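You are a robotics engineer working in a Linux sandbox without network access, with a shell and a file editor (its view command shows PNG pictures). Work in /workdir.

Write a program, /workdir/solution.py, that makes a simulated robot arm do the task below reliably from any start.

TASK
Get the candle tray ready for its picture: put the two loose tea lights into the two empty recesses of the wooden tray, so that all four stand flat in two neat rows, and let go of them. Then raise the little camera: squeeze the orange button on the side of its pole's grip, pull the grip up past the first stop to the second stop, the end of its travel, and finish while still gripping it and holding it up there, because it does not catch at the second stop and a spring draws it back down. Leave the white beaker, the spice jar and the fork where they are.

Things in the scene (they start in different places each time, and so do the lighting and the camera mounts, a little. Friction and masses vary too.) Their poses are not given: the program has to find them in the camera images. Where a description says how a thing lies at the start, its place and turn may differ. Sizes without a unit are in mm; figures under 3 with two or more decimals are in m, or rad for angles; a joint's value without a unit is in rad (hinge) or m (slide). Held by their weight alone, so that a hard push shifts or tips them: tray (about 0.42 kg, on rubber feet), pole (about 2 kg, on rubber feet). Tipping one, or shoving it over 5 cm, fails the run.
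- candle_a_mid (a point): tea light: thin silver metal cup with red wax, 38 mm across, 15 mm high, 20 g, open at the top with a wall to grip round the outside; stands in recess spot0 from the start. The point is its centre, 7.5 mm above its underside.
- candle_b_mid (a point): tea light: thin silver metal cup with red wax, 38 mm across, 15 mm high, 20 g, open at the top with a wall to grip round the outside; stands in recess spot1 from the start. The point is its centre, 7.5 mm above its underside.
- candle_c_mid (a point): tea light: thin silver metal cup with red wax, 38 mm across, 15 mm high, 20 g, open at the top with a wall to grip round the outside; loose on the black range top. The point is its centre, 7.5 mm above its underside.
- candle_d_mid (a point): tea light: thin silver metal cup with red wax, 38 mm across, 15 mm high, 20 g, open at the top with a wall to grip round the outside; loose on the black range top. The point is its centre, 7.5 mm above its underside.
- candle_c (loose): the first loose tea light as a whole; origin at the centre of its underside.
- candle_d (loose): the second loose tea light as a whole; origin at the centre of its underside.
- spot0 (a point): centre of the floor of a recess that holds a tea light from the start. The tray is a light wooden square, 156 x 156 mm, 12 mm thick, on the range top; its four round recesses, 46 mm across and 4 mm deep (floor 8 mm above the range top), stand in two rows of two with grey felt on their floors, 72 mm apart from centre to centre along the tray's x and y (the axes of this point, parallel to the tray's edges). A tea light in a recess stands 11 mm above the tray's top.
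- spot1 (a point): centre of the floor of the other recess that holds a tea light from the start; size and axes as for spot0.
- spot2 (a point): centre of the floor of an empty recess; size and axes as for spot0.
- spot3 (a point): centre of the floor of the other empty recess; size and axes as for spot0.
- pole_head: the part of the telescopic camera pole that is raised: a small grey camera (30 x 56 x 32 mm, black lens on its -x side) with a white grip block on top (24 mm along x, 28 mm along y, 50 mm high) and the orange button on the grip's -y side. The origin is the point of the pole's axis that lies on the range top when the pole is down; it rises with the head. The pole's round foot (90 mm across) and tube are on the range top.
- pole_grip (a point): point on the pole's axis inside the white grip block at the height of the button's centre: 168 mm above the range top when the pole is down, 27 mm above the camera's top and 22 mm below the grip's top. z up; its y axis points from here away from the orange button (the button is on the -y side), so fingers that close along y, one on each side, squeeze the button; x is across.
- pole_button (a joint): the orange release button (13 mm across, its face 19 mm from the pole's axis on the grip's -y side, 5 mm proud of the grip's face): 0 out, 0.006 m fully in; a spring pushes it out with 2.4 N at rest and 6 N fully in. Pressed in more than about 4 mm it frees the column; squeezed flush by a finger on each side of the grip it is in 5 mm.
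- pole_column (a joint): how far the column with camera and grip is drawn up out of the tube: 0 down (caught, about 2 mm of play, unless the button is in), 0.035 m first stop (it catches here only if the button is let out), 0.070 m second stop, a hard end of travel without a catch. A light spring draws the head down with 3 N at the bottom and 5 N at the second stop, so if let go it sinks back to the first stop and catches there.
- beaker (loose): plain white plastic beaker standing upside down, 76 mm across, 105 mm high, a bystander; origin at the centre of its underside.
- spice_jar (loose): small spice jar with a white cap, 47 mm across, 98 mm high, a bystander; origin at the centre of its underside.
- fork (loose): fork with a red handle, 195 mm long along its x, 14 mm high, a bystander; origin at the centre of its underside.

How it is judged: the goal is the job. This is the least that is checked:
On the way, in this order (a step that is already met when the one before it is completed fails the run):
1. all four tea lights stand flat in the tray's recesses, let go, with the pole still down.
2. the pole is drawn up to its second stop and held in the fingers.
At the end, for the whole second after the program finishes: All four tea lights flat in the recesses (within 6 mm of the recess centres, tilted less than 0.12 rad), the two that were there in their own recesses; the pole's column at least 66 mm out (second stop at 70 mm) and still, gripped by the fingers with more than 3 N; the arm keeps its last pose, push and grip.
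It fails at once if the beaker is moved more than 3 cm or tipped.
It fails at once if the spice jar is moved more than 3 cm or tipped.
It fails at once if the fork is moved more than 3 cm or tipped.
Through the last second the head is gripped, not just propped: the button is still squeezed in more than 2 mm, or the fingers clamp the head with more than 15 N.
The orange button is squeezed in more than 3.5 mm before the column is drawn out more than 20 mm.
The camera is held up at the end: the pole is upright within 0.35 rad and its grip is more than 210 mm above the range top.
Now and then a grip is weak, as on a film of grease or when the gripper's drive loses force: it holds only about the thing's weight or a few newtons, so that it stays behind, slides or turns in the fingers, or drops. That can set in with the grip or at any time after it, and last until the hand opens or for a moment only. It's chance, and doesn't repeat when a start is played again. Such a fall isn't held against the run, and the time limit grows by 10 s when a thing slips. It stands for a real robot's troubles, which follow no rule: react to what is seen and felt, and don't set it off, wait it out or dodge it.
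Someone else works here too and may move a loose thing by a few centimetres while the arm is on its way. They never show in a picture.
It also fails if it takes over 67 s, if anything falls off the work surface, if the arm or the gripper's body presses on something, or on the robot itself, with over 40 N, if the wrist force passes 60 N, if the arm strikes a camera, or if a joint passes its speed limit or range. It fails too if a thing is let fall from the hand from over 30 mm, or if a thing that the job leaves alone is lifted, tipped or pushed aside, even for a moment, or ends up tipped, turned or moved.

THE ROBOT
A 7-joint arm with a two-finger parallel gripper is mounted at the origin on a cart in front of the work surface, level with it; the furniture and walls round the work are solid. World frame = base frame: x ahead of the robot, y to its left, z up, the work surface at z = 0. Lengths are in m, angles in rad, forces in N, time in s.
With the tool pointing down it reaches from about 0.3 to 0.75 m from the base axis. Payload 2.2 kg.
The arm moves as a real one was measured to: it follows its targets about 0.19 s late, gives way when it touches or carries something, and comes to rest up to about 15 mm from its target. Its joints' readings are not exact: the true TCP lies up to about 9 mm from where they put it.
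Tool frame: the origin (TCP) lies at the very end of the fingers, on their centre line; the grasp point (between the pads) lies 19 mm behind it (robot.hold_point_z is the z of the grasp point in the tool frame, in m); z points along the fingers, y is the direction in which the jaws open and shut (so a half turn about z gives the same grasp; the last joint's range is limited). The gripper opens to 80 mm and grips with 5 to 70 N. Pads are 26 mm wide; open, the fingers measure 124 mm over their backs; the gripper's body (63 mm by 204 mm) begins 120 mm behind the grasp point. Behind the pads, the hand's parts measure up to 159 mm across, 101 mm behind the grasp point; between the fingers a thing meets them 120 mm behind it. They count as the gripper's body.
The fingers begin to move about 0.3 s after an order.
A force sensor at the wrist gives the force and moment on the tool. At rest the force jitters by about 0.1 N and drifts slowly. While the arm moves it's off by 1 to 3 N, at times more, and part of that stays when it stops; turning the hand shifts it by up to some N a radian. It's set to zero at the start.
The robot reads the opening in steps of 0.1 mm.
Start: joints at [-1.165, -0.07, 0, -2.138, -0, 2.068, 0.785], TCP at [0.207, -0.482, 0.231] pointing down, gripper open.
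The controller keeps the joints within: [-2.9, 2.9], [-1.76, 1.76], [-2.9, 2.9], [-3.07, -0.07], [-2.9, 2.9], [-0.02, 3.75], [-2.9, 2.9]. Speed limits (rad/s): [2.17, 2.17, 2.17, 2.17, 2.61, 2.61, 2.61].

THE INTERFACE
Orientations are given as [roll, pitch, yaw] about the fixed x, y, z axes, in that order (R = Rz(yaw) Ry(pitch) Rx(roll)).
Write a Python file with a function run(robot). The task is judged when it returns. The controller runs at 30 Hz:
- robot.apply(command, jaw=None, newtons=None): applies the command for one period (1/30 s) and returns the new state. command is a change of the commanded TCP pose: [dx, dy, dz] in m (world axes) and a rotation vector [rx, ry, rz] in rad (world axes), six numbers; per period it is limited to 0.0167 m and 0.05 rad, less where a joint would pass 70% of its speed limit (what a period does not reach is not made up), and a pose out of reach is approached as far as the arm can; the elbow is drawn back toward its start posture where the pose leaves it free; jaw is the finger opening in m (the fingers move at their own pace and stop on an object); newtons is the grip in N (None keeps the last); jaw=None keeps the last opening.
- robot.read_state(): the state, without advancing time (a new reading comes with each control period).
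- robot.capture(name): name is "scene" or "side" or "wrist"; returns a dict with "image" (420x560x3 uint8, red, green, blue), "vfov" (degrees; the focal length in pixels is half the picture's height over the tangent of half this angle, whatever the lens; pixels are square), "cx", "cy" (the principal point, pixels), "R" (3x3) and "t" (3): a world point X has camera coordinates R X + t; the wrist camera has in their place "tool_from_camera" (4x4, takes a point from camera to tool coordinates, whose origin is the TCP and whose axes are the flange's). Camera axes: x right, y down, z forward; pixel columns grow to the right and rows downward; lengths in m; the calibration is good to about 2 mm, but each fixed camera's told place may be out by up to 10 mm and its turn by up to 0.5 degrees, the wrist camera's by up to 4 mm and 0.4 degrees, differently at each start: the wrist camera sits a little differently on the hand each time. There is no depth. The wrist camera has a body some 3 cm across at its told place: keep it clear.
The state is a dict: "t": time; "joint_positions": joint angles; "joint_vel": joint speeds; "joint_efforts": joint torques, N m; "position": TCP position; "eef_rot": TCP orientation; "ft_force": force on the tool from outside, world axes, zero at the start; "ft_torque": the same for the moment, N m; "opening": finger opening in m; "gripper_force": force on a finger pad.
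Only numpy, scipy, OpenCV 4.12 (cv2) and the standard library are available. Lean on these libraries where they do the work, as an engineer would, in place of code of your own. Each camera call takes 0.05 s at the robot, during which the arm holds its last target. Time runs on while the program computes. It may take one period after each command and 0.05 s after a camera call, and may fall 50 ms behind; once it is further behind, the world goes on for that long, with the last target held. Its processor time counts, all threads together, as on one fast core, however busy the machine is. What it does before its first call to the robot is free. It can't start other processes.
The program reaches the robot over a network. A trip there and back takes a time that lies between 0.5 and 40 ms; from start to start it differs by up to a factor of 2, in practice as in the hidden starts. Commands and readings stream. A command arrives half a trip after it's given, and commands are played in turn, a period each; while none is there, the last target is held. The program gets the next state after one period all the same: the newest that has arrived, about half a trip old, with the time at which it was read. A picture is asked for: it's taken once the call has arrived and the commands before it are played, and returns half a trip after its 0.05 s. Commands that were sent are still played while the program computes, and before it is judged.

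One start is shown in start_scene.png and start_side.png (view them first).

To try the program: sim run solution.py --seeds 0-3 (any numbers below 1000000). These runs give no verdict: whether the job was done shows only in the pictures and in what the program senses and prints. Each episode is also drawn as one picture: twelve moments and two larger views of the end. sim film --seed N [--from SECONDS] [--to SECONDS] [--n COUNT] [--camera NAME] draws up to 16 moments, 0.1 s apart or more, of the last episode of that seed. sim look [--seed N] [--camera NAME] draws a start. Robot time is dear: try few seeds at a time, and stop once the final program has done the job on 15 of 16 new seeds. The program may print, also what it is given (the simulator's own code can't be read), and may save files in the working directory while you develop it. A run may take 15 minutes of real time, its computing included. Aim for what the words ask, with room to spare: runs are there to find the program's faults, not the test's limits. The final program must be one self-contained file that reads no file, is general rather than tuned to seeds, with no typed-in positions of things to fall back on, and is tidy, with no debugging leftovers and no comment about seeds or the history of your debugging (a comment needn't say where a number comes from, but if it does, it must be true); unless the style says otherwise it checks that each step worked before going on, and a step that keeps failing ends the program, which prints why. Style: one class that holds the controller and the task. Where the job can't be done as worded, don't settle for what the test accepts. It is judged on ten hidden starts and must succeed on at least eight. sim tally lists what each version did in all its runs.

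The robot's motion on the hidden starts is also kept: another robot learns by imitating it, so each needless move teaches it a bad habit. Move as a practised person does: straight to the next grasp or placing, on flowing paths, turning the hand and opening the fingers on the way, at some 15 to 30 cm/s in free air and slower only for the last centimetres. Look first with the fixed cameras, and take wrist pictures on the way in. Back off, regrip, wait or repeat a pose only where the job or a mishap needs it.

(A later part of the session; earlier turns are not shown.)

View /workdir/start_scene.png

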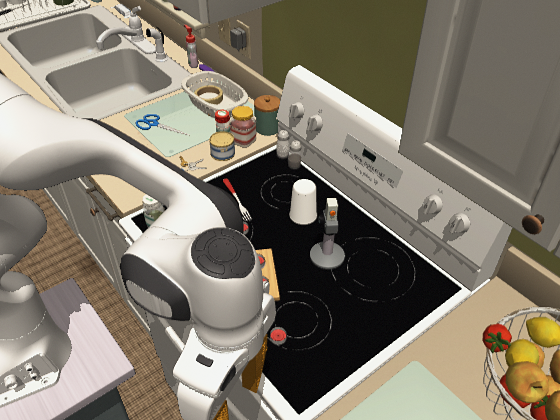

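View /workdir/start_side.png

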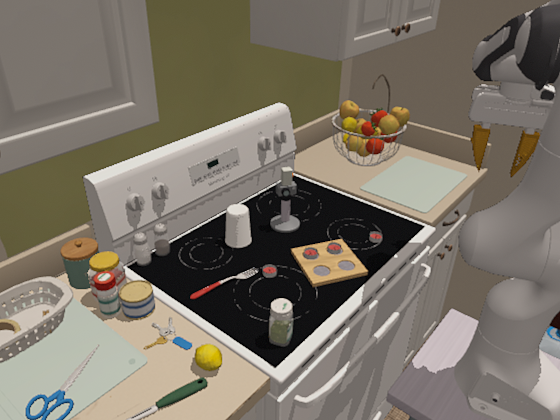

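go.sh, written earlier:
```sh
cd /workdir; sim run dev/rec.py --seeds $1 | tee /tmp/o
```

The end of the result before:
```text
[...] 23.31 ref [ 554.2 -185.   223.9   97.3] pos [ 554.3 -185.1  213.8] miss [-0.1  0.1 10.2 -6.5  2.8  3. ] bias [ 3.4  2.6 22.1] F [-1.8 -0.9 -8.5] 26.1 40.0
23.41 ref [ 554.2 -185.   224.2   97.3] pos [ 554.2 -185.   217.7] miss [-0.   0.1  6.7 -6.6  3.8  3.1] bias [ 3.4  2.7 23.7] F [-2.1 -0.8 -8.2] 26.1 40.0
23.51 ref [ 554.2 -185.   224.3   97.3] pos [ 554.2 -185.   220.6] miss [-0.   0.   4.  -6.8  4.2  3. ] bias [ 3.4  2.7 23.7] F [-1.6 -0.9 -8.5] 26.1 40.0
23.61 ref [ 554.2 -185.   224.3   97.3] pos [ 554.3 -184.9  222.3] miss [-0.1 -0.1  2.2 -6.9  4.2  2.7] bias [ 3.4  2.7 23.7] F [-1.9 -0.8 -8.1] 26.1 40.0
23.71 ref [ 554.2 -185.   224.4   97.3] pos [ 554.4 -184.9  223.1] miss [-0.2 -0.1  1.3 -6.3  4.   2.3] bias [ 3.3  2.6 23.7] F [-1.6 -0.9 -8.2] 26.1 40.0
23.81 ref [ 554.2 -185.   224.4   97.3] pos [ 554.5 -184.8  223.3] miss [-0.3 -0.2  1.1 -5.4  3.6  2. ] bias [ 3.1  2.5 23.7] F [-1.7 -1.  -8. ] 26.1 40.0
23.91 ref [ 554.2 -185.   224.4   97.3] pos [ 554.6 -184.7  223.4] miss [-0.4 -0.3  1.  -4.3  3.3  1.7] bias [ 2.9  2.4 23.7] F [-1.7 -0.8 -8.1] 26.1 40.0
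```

```bash
cd /workdir; PYTHONPATH=dev python3 - <<'E'
from ed import *
rep("POLE_GRIP, HOLD_FORCE = 40.0, 9.0","""POLE_GRIP = 40.0
STOP_PRESS = 3.0            # pull against the second stop, beyond what the spring takes
PULL_LIMIT = 16.0           # more than this would lift the whole pole""")
rep("GRIP_WIDTH = 0.028\n","GRIP_FELT = (0.0245, 0.0278)    # opening read on the grip with the button flush; the pads give a little\n")
rep("CANDLE_GRIP = 15.0\n","CANDLE_GRIP = 15.0\nCANDLE_FELT = (0.031, 0.040)    # opening read on a tea light\n")
rep("if 0.031 < width < 0.040:","if CANDLE_FELT[0] < width < CANDLE_FELT[1]:")
rep("""return self.state["opening"] > 0.028""","""return self.state["opening"] > CANDLE_FELT[0] - 0.005""")
rep("if not 0.02 < width < 0.029:","if not GRIP_FELT[0] < width < GRIP_FELT[1]:")
rep("""        self.miss_before = np.zeros(6)
""","""        self.miss_before = np.zeros(6)
        self.rising = 0.0               # -1 after sinking, +1 after rising: which way the joints' friction acts
""")
rep("""        self.ref = np.array(ref, float)
        position = self.ref[:3] + self.bias[:3]
""","""        self.rising = np.clip(self.rising + (ref[2] - self.ref[2]) / 0.005, -1, 1)
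        self.ref = np.array(ref, float)
        friction = self.rising * np.r_[-0.005 * self.ref[:2] / np.linalg.norm(self.ref[:2]), 0.004]
        position = self.ref[:3] + self.bias[:3] + friction
""")
rep("np.array([3.5, 3.5, 0, 0, 0, 0])","np.array([3, 3, 0, 0, 0, 0])")
between("    def fill_tray","    def loose_candles",'''    def fill_tray(self):
        failures = 0
        while len(self.seated) < len(RECESSES):
            if not self.loose_candles():
                self.search_for_candles()
                continue
            candle, recess = self.next_job()
            trouble = self.pick(candle) or self.place(candle, recess)
            if trouble:
                failures += 1
                if failures > ATTEMPTS:
                    raise RuntimeError(f"the tea lights keep failing; last time {trouble}")
                print("Trying again:", trouble)
                self.search_for_candles()

''')
rep("above=0.13, guard=0.03, tolerance=0.003)","above=0.13, guard=0.025,\n                                tolerance=0.005, touch=(0.005, 0.004))")
rep("""        self.forget(candle)
        return f"no grasp""","""        return f"no grasp""")
rep("guard=0.015, tolerance=0.0015, holding=holding, touch_ends=0.012)","guard=0.012, tolerance=0.002, touch=(0.02, 0), holding=holding)")
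between("        self.things.append(candle)\n        offset","    def raise_pole",'''        self.things.append(candle)
        return None if self.note_if_seated(candle) else "the tea light is not flat in its recess"

    def note_if_seated(self, candle):
        gaps = np.linalg.norm((self.placed(self.tray.pose, RECESSES) - candle.pose[:3])[:, :2], axis=1)
        if gaps.min() < SEATED_WITHIN:
            self.seated[int(gaps.argmin())] = candle
        return gaps.min() < SEATED_WITHIN

    def forget(self, thing):
        self.things = [t for t in self.things if t is not thing]

    def search_for_candles(self):
        """Find the loose tea lights afresh: first from here, then with the hand raised out of the way."""
        for height in (0.0, 0.12, 0.24):
            if height > self.ref[2]:
                self.move_straight(np.r_[self.ref[:2], height, self.ref[3]])
            elif height:
                continue
            self.pause(0.4)
            for candle in self.loose_candles():
                self.forget(candle)
            view = self.wrist_view()
            self.track_tray(view)
            for candle in self.add_candles(view):
                if self.track_candle(view, candle) and self.tray.seen:
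                    self.note_if_seated(candle)
            for name in ("side", "scene"):
                if not self.all_candles_known():
                    self.add_candles(self.fixed_view(name))
            if self.all_candles_known():
                return
        if not self.loose_candles():
            raise RuntimeError("no camera shows another upright tea light")

    def all_candles_known(self):
        return len(self.seated) + len(self.loose_candles()) >= len(RECESSES)

''')
rep("""            self.open_hand(JAW_OPEN)
        raise RuntimeError(f"the pole""","""            self.let_go_of_pole()
        raise RuntimeError(f"the pole""")
rep("tolerance=0.002, straight=0.05)","tolerance=0.004, touch=(0.004, 0.004), straight=0.05)")
between("    def pull_pole","    # ------------------------------------------------------------------ controller",'''    def pull_pole(self):
        """Draw the head up until the second stop is felt, and hold it there. Returns what went wrong, or None."""
        stop_z = self.state["position"][2] + SECOND_STOP - self.pole_lift
        rest, width = self.force(8)[2], self.state["opening"]
        ref, speed, held = self.ref.copy(), 0.0, 0.0
        heights, loads = [ref[2]] * 9, []
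        for _ in range(int(5 / DT)):
            load = rest - self.force(4)[2]
            left = stop_z - self.state["position"][2]
            if abs(self.state["opening"] - width) > 0.0015 or left < -0.010:
                return "the grip slid in the fingers"
            if load > PULL_LIMIT:
                return "the column does not come free"
            if left > 0.003 or not loads:
                loads.append(load)
            press = load - np.median(loads[-12:])
            at_stop = left < 0.004 and press > STOP_PRESS / 2 and self.state["gripper_force"] > POLE_GRIP / 2
            held = held + DT if at_stop else 0.0
            if held > 0.5:
                return None
            if at_stop:
                speed = 0.003 * (STOP_PRESS - press)
            else:
                unplayed = ref[2] - heights[-9]
                speed = min(speed + ACCEL * DT, np.clip(5 * (left - unplayed), 0.018, 0.12))
            ref[2] += speed * DT
            heights.append(ref[2])
            self.tick(ref, adapt=(1, 1, 0, 1, 1, 1))
        return "the column did not come up to the second stop"

    def let_go_of_pole(self):
        """Set the head down if it is still in the fingers, open, and see at which stop it rests."""
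        ref = self.ref.copy()
        while (GRIP_FELT[0] < self.state["opening"] < GRIP_FELT[1] and self.force(3)[2] < -2.0
               and ref[2] > self.pole.pose[2] + POLE_GRASP_Z):
            ref[2] -= 0.08 * DT
            self.tick(ref, adapt=(1, 1, 0, 1, 1, 1))
        self.ref[2] = self.state["position"][2]
        self.open_hand(JAW_OPEN)
        self.pause(0.2)
        view = self.wrist_view()
        self.pole_lift = max((0.0, FIRST_STOP), key=lambda lift: self.match_pole_head(
            view, self.pole.pose + [0, 0, lift, 0], 0.003, [self.pole.pose[3]])[1])

''')
between("    def approach","    # ------------------------------------------------------------------ planning",'''    def approach(self, goal, look, jaw, above, guard, tolerance, touch, straight=0.03, holding=None):
        """Flow along an arc that ends straight down on the goal. Returns what went wrong, or None.

        look(view, goal) gives a better goal from a wrist picture, or None if the thing is not in it.
        The hand stays `guard` above the goal until it has seen the thing and is within about
        `tolerance` of it sideways. A touch less than touch[0] above the goal counts as arrival;
        the hand then eases off by touch[1].
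        """
        arc, path, speed_limit = self.plan_path(goal, jaw, above, straight, carrying=holding is not None)
        shift, shift_speed = np.zeros(4), np.zeros(4)
        along = speed = waited = 0.0
        next_look, looked, sighted, rest = LOOK_AT[0], 0.0, False, None
        while waited < (2.5 if sighted else 0.8):
            if holding and not holding():
                return "the tea light slipped out of the fingers"
            if along > 0.03:
                self.jaw = jaw
            distance = np.linalg.norm(self.state["position"] - goal[:3])
            arrived_blind = not sighted and speed < 0.005 and waited > 0.2 and self.state["t"] > looked + 0.3
            if (distance < next_look and (along > arc[-1] / 3 or arc[-1] < 0.1)) or arrived_blind:
                better = look(self.wrist_view(), goal)
                looked, sighted = self.state["t"], better is not None
                goal = better if sighted else goal
                distance = np.linalg.norm(self.state["position"] - goal[:3])
                next_look = max([d for d in LOOK_AT if d < distance - 0.005], default=0)

            shift_speed += DT * (49 * (goal - path[-1] - shift) - 14 * shift_speed)
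            shift_speed[3] = np.clip(shift_speed[3], -TURN_RATE, TURN_RATE)
            shift += DT * shift_speed
            lacking = goal - path[-1] - shift
            error = np.linalg.norm(lacking[:2] + self.miss[:2]) + 0.03 * abs(lacking[3])
            stay_above = guard * np.clip(error / tolerance - 1, 0, 1) if sighted else guard + 0.015
            left = arc[-1] - along
            allowed = np.sqrt(2 * 0.3 * max(left - stay_above, 0))
            speed = min(speed + ACCEL * DT, np.interp(along, arc, speed_limit), allowed)
            along = min(along + speed * DT, arc[-1])
            waited += DT if speed < 0.005 else 0
            self.tick(self.interpolate(along, arc, path) + shift)

            height = self.state["position"][2] - goal[2]
            if rest is None and height < guard + 0.02 and left < straight + 0.02:
                rest = self.force(5)
            if rest is not None and (self.force(2) - rest)[2] > 4.0:
                self.ref[2] = self.state["position"][2] + touch[1]
                return None if height < touch[0] else "the hand met something on the way down"
            if sighted and left < 0.0005 and height < 0.003:
                return None
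        return "the hand does not settle on its goal" if sighted else "the wrist camera does not show it"

''')
rep("""(0, PAD_HALF, jaw / 2 + 0.015, 0), (0, PAD_HALF, jaw / 2 + 0.026, 0.02),
                 (0, 0.016, jaw / 2 + 0.040, 0.055)""","""(0, PAD_HALF, jaw / 2 + 0.011, -0.01), (0, PAD_HALF, jaw / 2 + 0.024, 0.028),
                 (0, 0.016, jaw / 2 + 0.040, 0.055)""")
rep("""        gaps = self.clearance(poses, jaw, self.obstacles(ignored))
        return yaws[np.argmin(6 * np.exp(-gaps / 0.012) + 0.5 * abs(yaws - yaw))]""","""        obstacles = self.obstacles(ignored)
        obstacles[obstacles[:, 2] > TALL, 3] += 0.012
        gaps = self.clearance(poses, jaw, obstacles)
        return yaws[np.argmin(6 * np.exp(-gaps / 0.007) + 0.5 * abs(yaws - yaw))]""")
rep("tall = tall[tall[:, 2] > 0.06]","tall = tall[tall[:, 2] > TALL]")
rep("PAD_HALF = 0.013\n","PAD_HALF = 0.013\nTALL = 0.06                 # things lower than this are always passed over\n")
rep("def plan_path(self, goal, jaw, above, straight):","def plan_path(self, goal, jaw, above, straight, carrying):")
rep("""            rise = 0.015 if start[2] < 0.06 else 0.0
            first, last = start[:3] + [0, 0, rise], goal[:3] + [0, 0, straight]
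""","""            last = goal[:3] + [0, 0, straight]
            first = np.r_[start[:2], max(start[2], last[2] if span < 0.06 else 0.04)]
""")
rep("for detour in (0, -0.07, 0.07, -0.15, 0.15):","for detour in (0, -0.07, 0.07, -0.15, 0.15, -0.25, 0.25):")
rep("""                    + 10 * abs(radius""","""                    + carrying * curves[..., 2].max(axis=1) + 10 * abs(radius""")
rep("""        if len(self.seated) + len(self.loose_candles()) < len(RECESSES):
            self.add_candles(scene)""","""        if not self.all_candles_known():
            self.add_candles(scene)
        for candle in self.loose_candles():
            gaps = np.linalg.norm((self.placed(self.tray.pose, RECESSES) - candle.pose[:3])[:, :2], axis=1)
            if gaps.min() < 0.03:
                candle.pose[:3] = self.recess_position(gaps.argmin())
                self.note_if_seated(candle)""")
between("    def add_candles","    # ------------------------------------------------------------------ close looks",'''    def add_candles(self, view):
        """Put the tea lights that a picture shows, and the map lacks, on the map; returns them."""
        known = [t.pose[:2] for t in self.things if t.kind == "candle"]
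        same = 0.028 if view.tool else 0.045
        return [self.add_thing("candle", pose) for pose in self.red_discs(view)
                if all(np.linalg.norm(pose[:2] - other) > same for other in known)]

''')
rep("""[("wax", 8), ("wax", 4), ("wax", 2)]""","""[("wax", 12), ("wax", 6), ("wax", 3), ("wax", 2)]""")
save()
E
sed -i 's/find_lost_candles/search_for_candles let_go_of_pole fit_wax/' dev/rec.py
sed -i "s/    elif e\['name'\] in('held_candle','close_hand')/    elif e['name'] in('held_candle','close_hand','fit_wax')/" dev/show.py
cat > dev/stat.py <<'E'
import sys,pickle,re,numpy as np
np.set_printoptions(precision=1,suppress=True,linewidth=220)
txt=open(sys.argv[1] if len(sys.argv)>1 else '/tmp/o').read()
for seed,key in re.findall(r'seed (\d+): ran.*?key (\w+)',txt,re.S):
    D=pickle.load(open(f'data/run_{key}.pkl','rb'));L=D['log'];ev=D['ev']
    T=np.array([l['s']['t'] for l in L]);P=np.array([l['s']['position'] for l in L]);F=np.array([l['s']['ft_force'] for l in L]);M=np.array([l['miss'] for l in L]);B=np.array([l['bias'] for l in L]);R=np.array([l['ref'] for l in L])
    print('== seed',seed,key,'T %.1f'%T[-1])
    for i,e in enumerate(ev):
        if e['name']=='approach':
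            a,b=np.searchsorted(T,[e['t0'],e['t']]);b=min(b,len(T)-1);c=min(b+12,len(T)-1)
            pl=[x for x in ev[:i] if x['name']=='plan_path'][-1]['r']
            sub=[x for x in ev[:i] if e['t0']<x['t']<=e['t']]
            kind='place' if any(x['name']=='held_candle' for x in sub) else 'pole ' if R[b,2]>.1 else 'pick '
            nm={'place':'track_tray','pole ':'track_pole','pick ':'track_candle'}[kind]
            seen=''.join('+' if x['r'] else '-' for x in sub if x['name']==nm)
            k=a+np.argmax(P[a:b+1,2]>P[a,2]+.013);u=P[b,:2]/np.linalg.norm(P[b,:2])
            slow=(np.linalg.norm(np.diff(R[a:b+1,:3],axis=0),axis=1)<.0002).sum()/30
            wax=[x['r'][2]-(x['pos'][2] if kind=='place' else 0) for x in sub if x['name']=='fit_wax' and x['r'] is not None][-2:]
            xs=[x['x'] for x in sub if x['name']==nm and x['r']]
            print(' %s %4.1fs len %.2f top %.2f yaw %4.0f>%4.0f>%4.0f seen %-6s stall %.2f lift-dev %4.1f miss %s bias r%4.1f t%4.1f z%4.1f Fz %4.1f'%(kind,e['t']-e['t0'],pl[0][-1],pl[1][:,2].max(),*np.degrees([pl[1][0,3],pl[1][-1,3],R[b,3]]),seen,slow,np.linalg.norm(P[k,:2]-P[a,:2])*1e3,M[c,:3]*1e3,B[b,:2]@u*1e3,B[b,:2]@[-u[1],u[0]]*1e3,B[b,2]*1e3,F[b:b+20,2].max()-F[b-8:b,2].mean()),'z',np.array([x[2] for x in xs[-2:]])*1e3,'wax',np.array(wax)*1e3,'drift %.0f'%(np.linalg.norm(xs[-1][:2]-xs[0][:2])*1e3 if xs else -1),e['r'] or '')
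        if e['name']=='place' and e['r'] is None:
            th=e['things'];tr=[p for k,p in th if k=='tray'][0];c=[x for x in ev[:i] if x['name']=='track_candle'][-1]['x'];d=c[:2]-tr[:2];cs,sn=np.cos(tr[3]),np.sin(tr[3]);d=np.abs([cs*d[0]+sn*d[1],cs*d[1]-sn*d[0]])-.036
            print('      seated off %.1f mm'%(np.linalg.norm(d)*1e3))
        if e['name']=='pull_pole':
            a,b=np.searchsorted(T,[e['t0'],e['t']]);b=min(b,len(T)-1);z=P[a:b+1,2]-P[a,2];f=F[a-8:a,2].mean()-F[a:b+1,2]
            print('      pull %.1fs width %.1f rise %.1f slide %.1f end %.1f max %.1f Fxy'%(e['t']-e['t0'],L[a]['s']['opening']*1e3,z[-1]*1e3,np.median(f[(z>.05)&(z<.066)]),f[-6:].mean(),f.max()),F[a,:2]-F[a-25,:2],F[b,:2]-F[a-25,:2],e['r'] or '')
E
sh dev/go.sh 0-3; python3 dev/stat.py
```

```text
seed 0: ran (24.37 s, 0.29 s of it while the program computed)
  peaks (forces smoothed over 0.04 s; joint_speed as a share of its limit): {'wrist_N': 12.47, 'joint_speed': 0.55}
  printed:
    Trying again: the tea light is not flat in its recess
    Done: four tea lights in the tray, camera held at the second stop.
    key 5cb23768 t 23.0417
seed 1: ran (25.3 s, 0.31 s of it while the program computed)
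  peaks (forces smoothed over 0.04 s; joint_speed as a share of its limit): {'wrist_N': 12.04, 'joint_speed': 0.58}
  printed:
    Done: four tea lights in the tray, camera held at the second stop.
    key be375b2c t 23.9833
seed 2: ran (25.57 s, 0.32 s of it while the program computed)
  peaks (forces smoothed over 0.04 s; joint_speed as a share of its limit): {'wrist_N': 12.4, 'joint_speed': 0.61}; upsets: ['candle_c was moved 19 mm at 2.9 s']
  printed:
    Done: four tea lights in the tray, camera held at the second stop.
    key db22df1f t 24.25
seed 3: ran (24.69 s, 0.32 s of it while the program computed)
  peaks (forces smoothed over 0.04 s; joint_speed as a share of its limit): {'wrist_N': 12.15, 'joint_speed': 0.38}; upsets: ['candle_c was moved 25 mm at 6.1 s']
  printed:
    Done: four tea lights in the tray, camera held at the second stop.
    key 7f20bf50 t 23.3667
seed 0 drawn, picture: /workdir/pics/film_19_0.png
seed 1 drawn, picture: /workdir/pics/film_19_1.png
seed 2 drawn, picture: /workdir/pics/film_19_2.png
seed 3 drawn, picture: /workdir/pics/film_19_3.png
4 run
== seed 0 5cb23768 T 23.0
 pick   5.0s len 0.85 top 0.23 yaw  -67>  13>  18 seen +++++  stall 0.10 lift-dev  0.0 miss [-1.7  0.9  3. ] bias r-0.1 t 0.6 z 2.9 Fz  1.6 z [1.7 2.4] wax [-0.   0.1] drift 4 
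 place  2.7s len 0.33 top 0.10 yaw   18>  18>  18 seen +++++  stall 0.13 lift-dev  2.0 miss [ 0.6 -0.5  0.6] bias r-2.7 t 1.8 z 3.5 Fz  1.8 z [4.6 3.8] wax [3.5 1.4] drift 2 
 pick   2.8s len 0.33 top 0.12 yaw   18>  18>  18 seen +++++  stall 0.17 lift-dev  2.9 miss [-0.4  0.6  2.1] bias r-2.6 t-2.3 z 4.1 Fz  0.9 z [3.  2.5] wax [1.5 1.5] drift 2 
 place  2.9s len 0.37 top 0.10 yaw   18>  38>  38 seen +++++  stall 0.13 lift-dev  0.3 miss [ 0.2 -0.6  0.9] bias r-0.2 t 4.4 z 3.4 Fz  6.1 z [3.4 3.4] wax [2.1 1.2] drift 3 
      seated off 2.1 mm
 pole   3.6s len 0.43 top 0.25 yaw   38> 120> 116 seen -++++  stall 0.27 lift-dev  5.0 miss [ 1.7 -1.1  0.2] bias r-8.1 t 4.8 z 8.5 Fz  0.5 z [4.5 4.4] wax [] drift 2 
      pull 2.0s width 26.1 rise 70.6 slide 7.2 end 11.0 max 11.5 Fxy [0.5 0.4] [-0.1 -0.5] 
== seed 1 be375b2c T 24.0
 pick   3.7s len 0.49 top 0.23 yaw  -67> -77> -77 seen +++++  stall 0.13 lift-dev  0.0 miss [-0.1  1.1  1.7] bias r-0.8 t-2.2 z 3.7 Fz  1.3 z [2.3 2.7] wax [4.  4.6] drift 4 
 place  4.3s len 0.67 top 0.19 yaw  -77> -72> -72 seen +++-+  stall 0.40 lift-dev  1.1 miss [0.6 1.2 0.1] bias r-1.6 t-0.8 z 3.4 Fz  0.5 z [4.5 5.1] wax [3.1 1.4] drift 6 
      seated off 4.9 mm
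 pick   3.4s len 0.32 top 0.12 yaw  -72>  38>  38 seen +++++  stall 0.13 lift-dev  1.2 miss [0.  0.  0.8] bias r-1.3 t 0.4 z 2.6 Fz  0.2 z [2.1 1.9] wax [-0.4 -0.1] drift 3 
 place  3.3s len 0.39 top 0.10 yaw   38>  78>  78 seen +++++  stall 0.40 lift-dev  1.9 miss [-0.6 -0.5  0.6] bias r 2.7 t 4.1 z 3.1 Fz  4.0 z [3.1 3.3] wax [ 0.6 -0.8] drift 7 
      seated off 2.0 mm
 pole   3.7s len 0.45 top 0.27 yaw   78> 110>  98 seen --+++  stall 0.40 lift-dev  3.8 miss [ 0.6 -0.6  0.8] bias r-0.0 t 3.9 z 4.1 Fz  1.1 z [3.1 3.7] wax [] drift 2 
      pull 2.2s width 26.1 rise 70.8 slide 8.5 end 12.2 max 12.3 Fxy [-0.1  0.6] [ 0.  -0.5] 
== seed 2 db22df1f T 24.2
 pick   4.8s len 0.77 top 0.23 yaw  -67> -42>  -7 seen +++++  stall 0.13 lift-dev  0.0 miss [-0.7  0.7  2.8] bias r-1.2 t 0.0 z 2.2 Fz  2.8 z [1.7 1.8] wax [2.8 0.7] drift 4 
 place  3.2s len 0.33 top 0.09 yaw   -7>  -7>  -7 seen +++++  stall 0.53 lift-dev  2.9 miss [-1.8  0.7  2.1] bias r-4.6 t 1.4 z 4.9 Fz  2.3 z [5.  5.3] wax [5.1 4.3] drift 2 
      seated off 4.2 mm
 pick   3.3s len 0.41 top 0.12 yaw   -7> -87> -87 seen -++++  stall 0.17 lift-dev  3.3 miss [-2.3 -0.4  0.7] bias r 2.3 t-0.6 z 4.0 Fz  2.0 z [2.  2.6] wax [7.4 7.2] drift 4 
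 place  3.2s len 0.45 top 0.10 yaw  -87> -72> -72 seen +++++  stall 0.17 lift-dev  1.0 miss [-2.8  1.3  0.2] bias r 1.5 t 3.4 z 4.1 Fz  3.0 z [3.1 3.4] wax [4.7 4.2] drift 2 
      seated off 3.7 mm
 pole   4.3s len 0.44 top 0.26 yaw  -72> -60> -65 seen -++++  stall 0.90 lift-dev  3.1 miss [-2.3 -0.1  1.7] bias r 6.4 t 2.7 z 4.6 Fz  0.3 z [1.1 3.5] wax [] drift 4 
      pull 2.0s width 26.3 rise 70.9 slide 9.2 end 12.4 max 13.4 Fxy [-1.5  1.1] [ 1.9 -0.9] 
== seed 3 7f20bf50 T 23.4
 pick   3.6s len 0.44 top 0.23 yaw  -67> -87> -87 seen +++++  stall 0.10 lift-dev  0.0 miss [1.  0.6 1.5] bias r-2.3 t-2.3 z 3.3 Fz  0.5 z [3.2 2.7] wax [-0.7  0.2] drift 3 
 place  3.8s len 0.52 top 0.15 yaw  -87> -82> -82 seen +++++  stall 0.47 lift-dev  2.0 miss [0.3 1.2 2.3] bias r-2.6 t-1.0 z 3.9 Fz  0.2 z [5.4 5.8] wax [ 1.  -0.4] drift 2 
      seated off 4.7 mm
 pick   3.2s len 0.36 top 0.12 yaw  -82>   3>  -7 seen +++++  stall 0.13 lift-dev  0.4 miss [1.  0.3 0.9] bias r-2.8 t 0.0 z 2.9 Fz  0.5 z [2.1 2.1] wax [-1.  -0.7] drift 3 
 place  3.5s len 0.44 top 0.12 yaw   -7> -27> -27 seen +++++  stall 0.43 lift-dev  2.5 miss [-1.6  0.1  1.1] bias r-3.5 t 3.6 z 4.0 Fz  5.2 z [2.7 2.9] wax [-0.1 -1.5] drift 2 
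      seated off 3.0 mm
 pole   3.8s len 0.41 top 0.25 yaw  -27> -50> -58 seen -+++   stall 0.47 lift-dev  4.5 miss [-1.1 -0.1  0.4] bias r 3.9 t 3.8 z 5.0 Fz  0.7 z [6.4 6.3] wax [] drift 2 
      pull 2.0s width 26.1 rise 71.0 slide 9.1 end 12.6 max 13.5 Fxy [-2.2  0.5] [ 2.2 -1.4]
```

```bash
cd /workdir; cat > dev/rel.py <<'E'
from off import *
import re
from types import SimpleNamespace as NS
def replay(D,e,pic=None):
    p=D['pics'][e['pic'] if pic is None else pic];F=Fake(dict(wrist=p['c'],state=p['s']));T=S.CandleTrayTask(F)
    T.readings=[l['s'] for l in D['log'][max(0,p['n']-10):p['n']]];T.camera_shift=e['shift'];T.pole_lift=e['lift']
    T.things=[NS(kind=k,pose=q.copy(),seen=True) for k,q in e['things']]
    T.tray=T.things[0];T.pole=[t for t in T.things if t.kind=='pole'][0];T.seated={k:NS(pose=np.zeros(4),seen=True) for k in e['seated']}
    T.range_top=np.array([[.3,.3],[.3,-.5],[.9,-.5],[.9,.3]],np.float32)
    return T,T.wrist_view()
def runs(f='/tmp/o'):
    for seed,key in re.findall(r'seed (\d+): ran.*?key (\w+)',open(f).read(),re.S): yield seed,pickle.load(open(f'data/run_{key}.pkl','rb'))
def sheet(tiles,n,name='pics/w.png'):
    tiles=tiles+[tiles[0]*0]*(-len(tiles)%n);cv2.imwrite(name,np.vstack([np.hstack(tiles[i:i+n]) for i in range(0,len(tiles),n)]))
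if __name__=='__main__':
  tiles=[]
  for seed,D in runs():
    for i,e in enumerate(D['ev']):
        if e['name']=='place':
            T,v=replay(D,e);k=4;im=cv2.resize(v.image[...,::-1],None,fx=k,fy=k,interpolation=cv2.INTER_CUBIC)
            c=[x for x in D['ev'][:i] if x['name']=='track_candle'][-1]['x']
            tt=[x for x in D['ev'][:i] if x['name']=='track_tray'][-1]['r']
            def dots(P,c):
                for p in T.project(v,P): cv2.circle(im,tuple(np.round((p+.5)*k-.5).astype(int).tolist()),1,c,-1)
            for r in S.RECESSES: dots(T.placed(T.tray.pose,T.ring(.023,.004,40)+r),(255,0,0))
            dots(T.placed(T.tray.pose,T.rectangle(.078,.078,.012,20)[0]),(255,0,0));dots(T.placed(c,T.ring(.0186,.015,30)),(0,255,0))
            im=im[680:1280,720:1320].copy();cv2.putText(im,f'{seed} {tt}',(5,20),0,.7,(255,255,255),2);tiles.append(im)
  sheet(tiles[:12],3)
E
python3 dev/rel.py
```

View /workdir/pics/w.png

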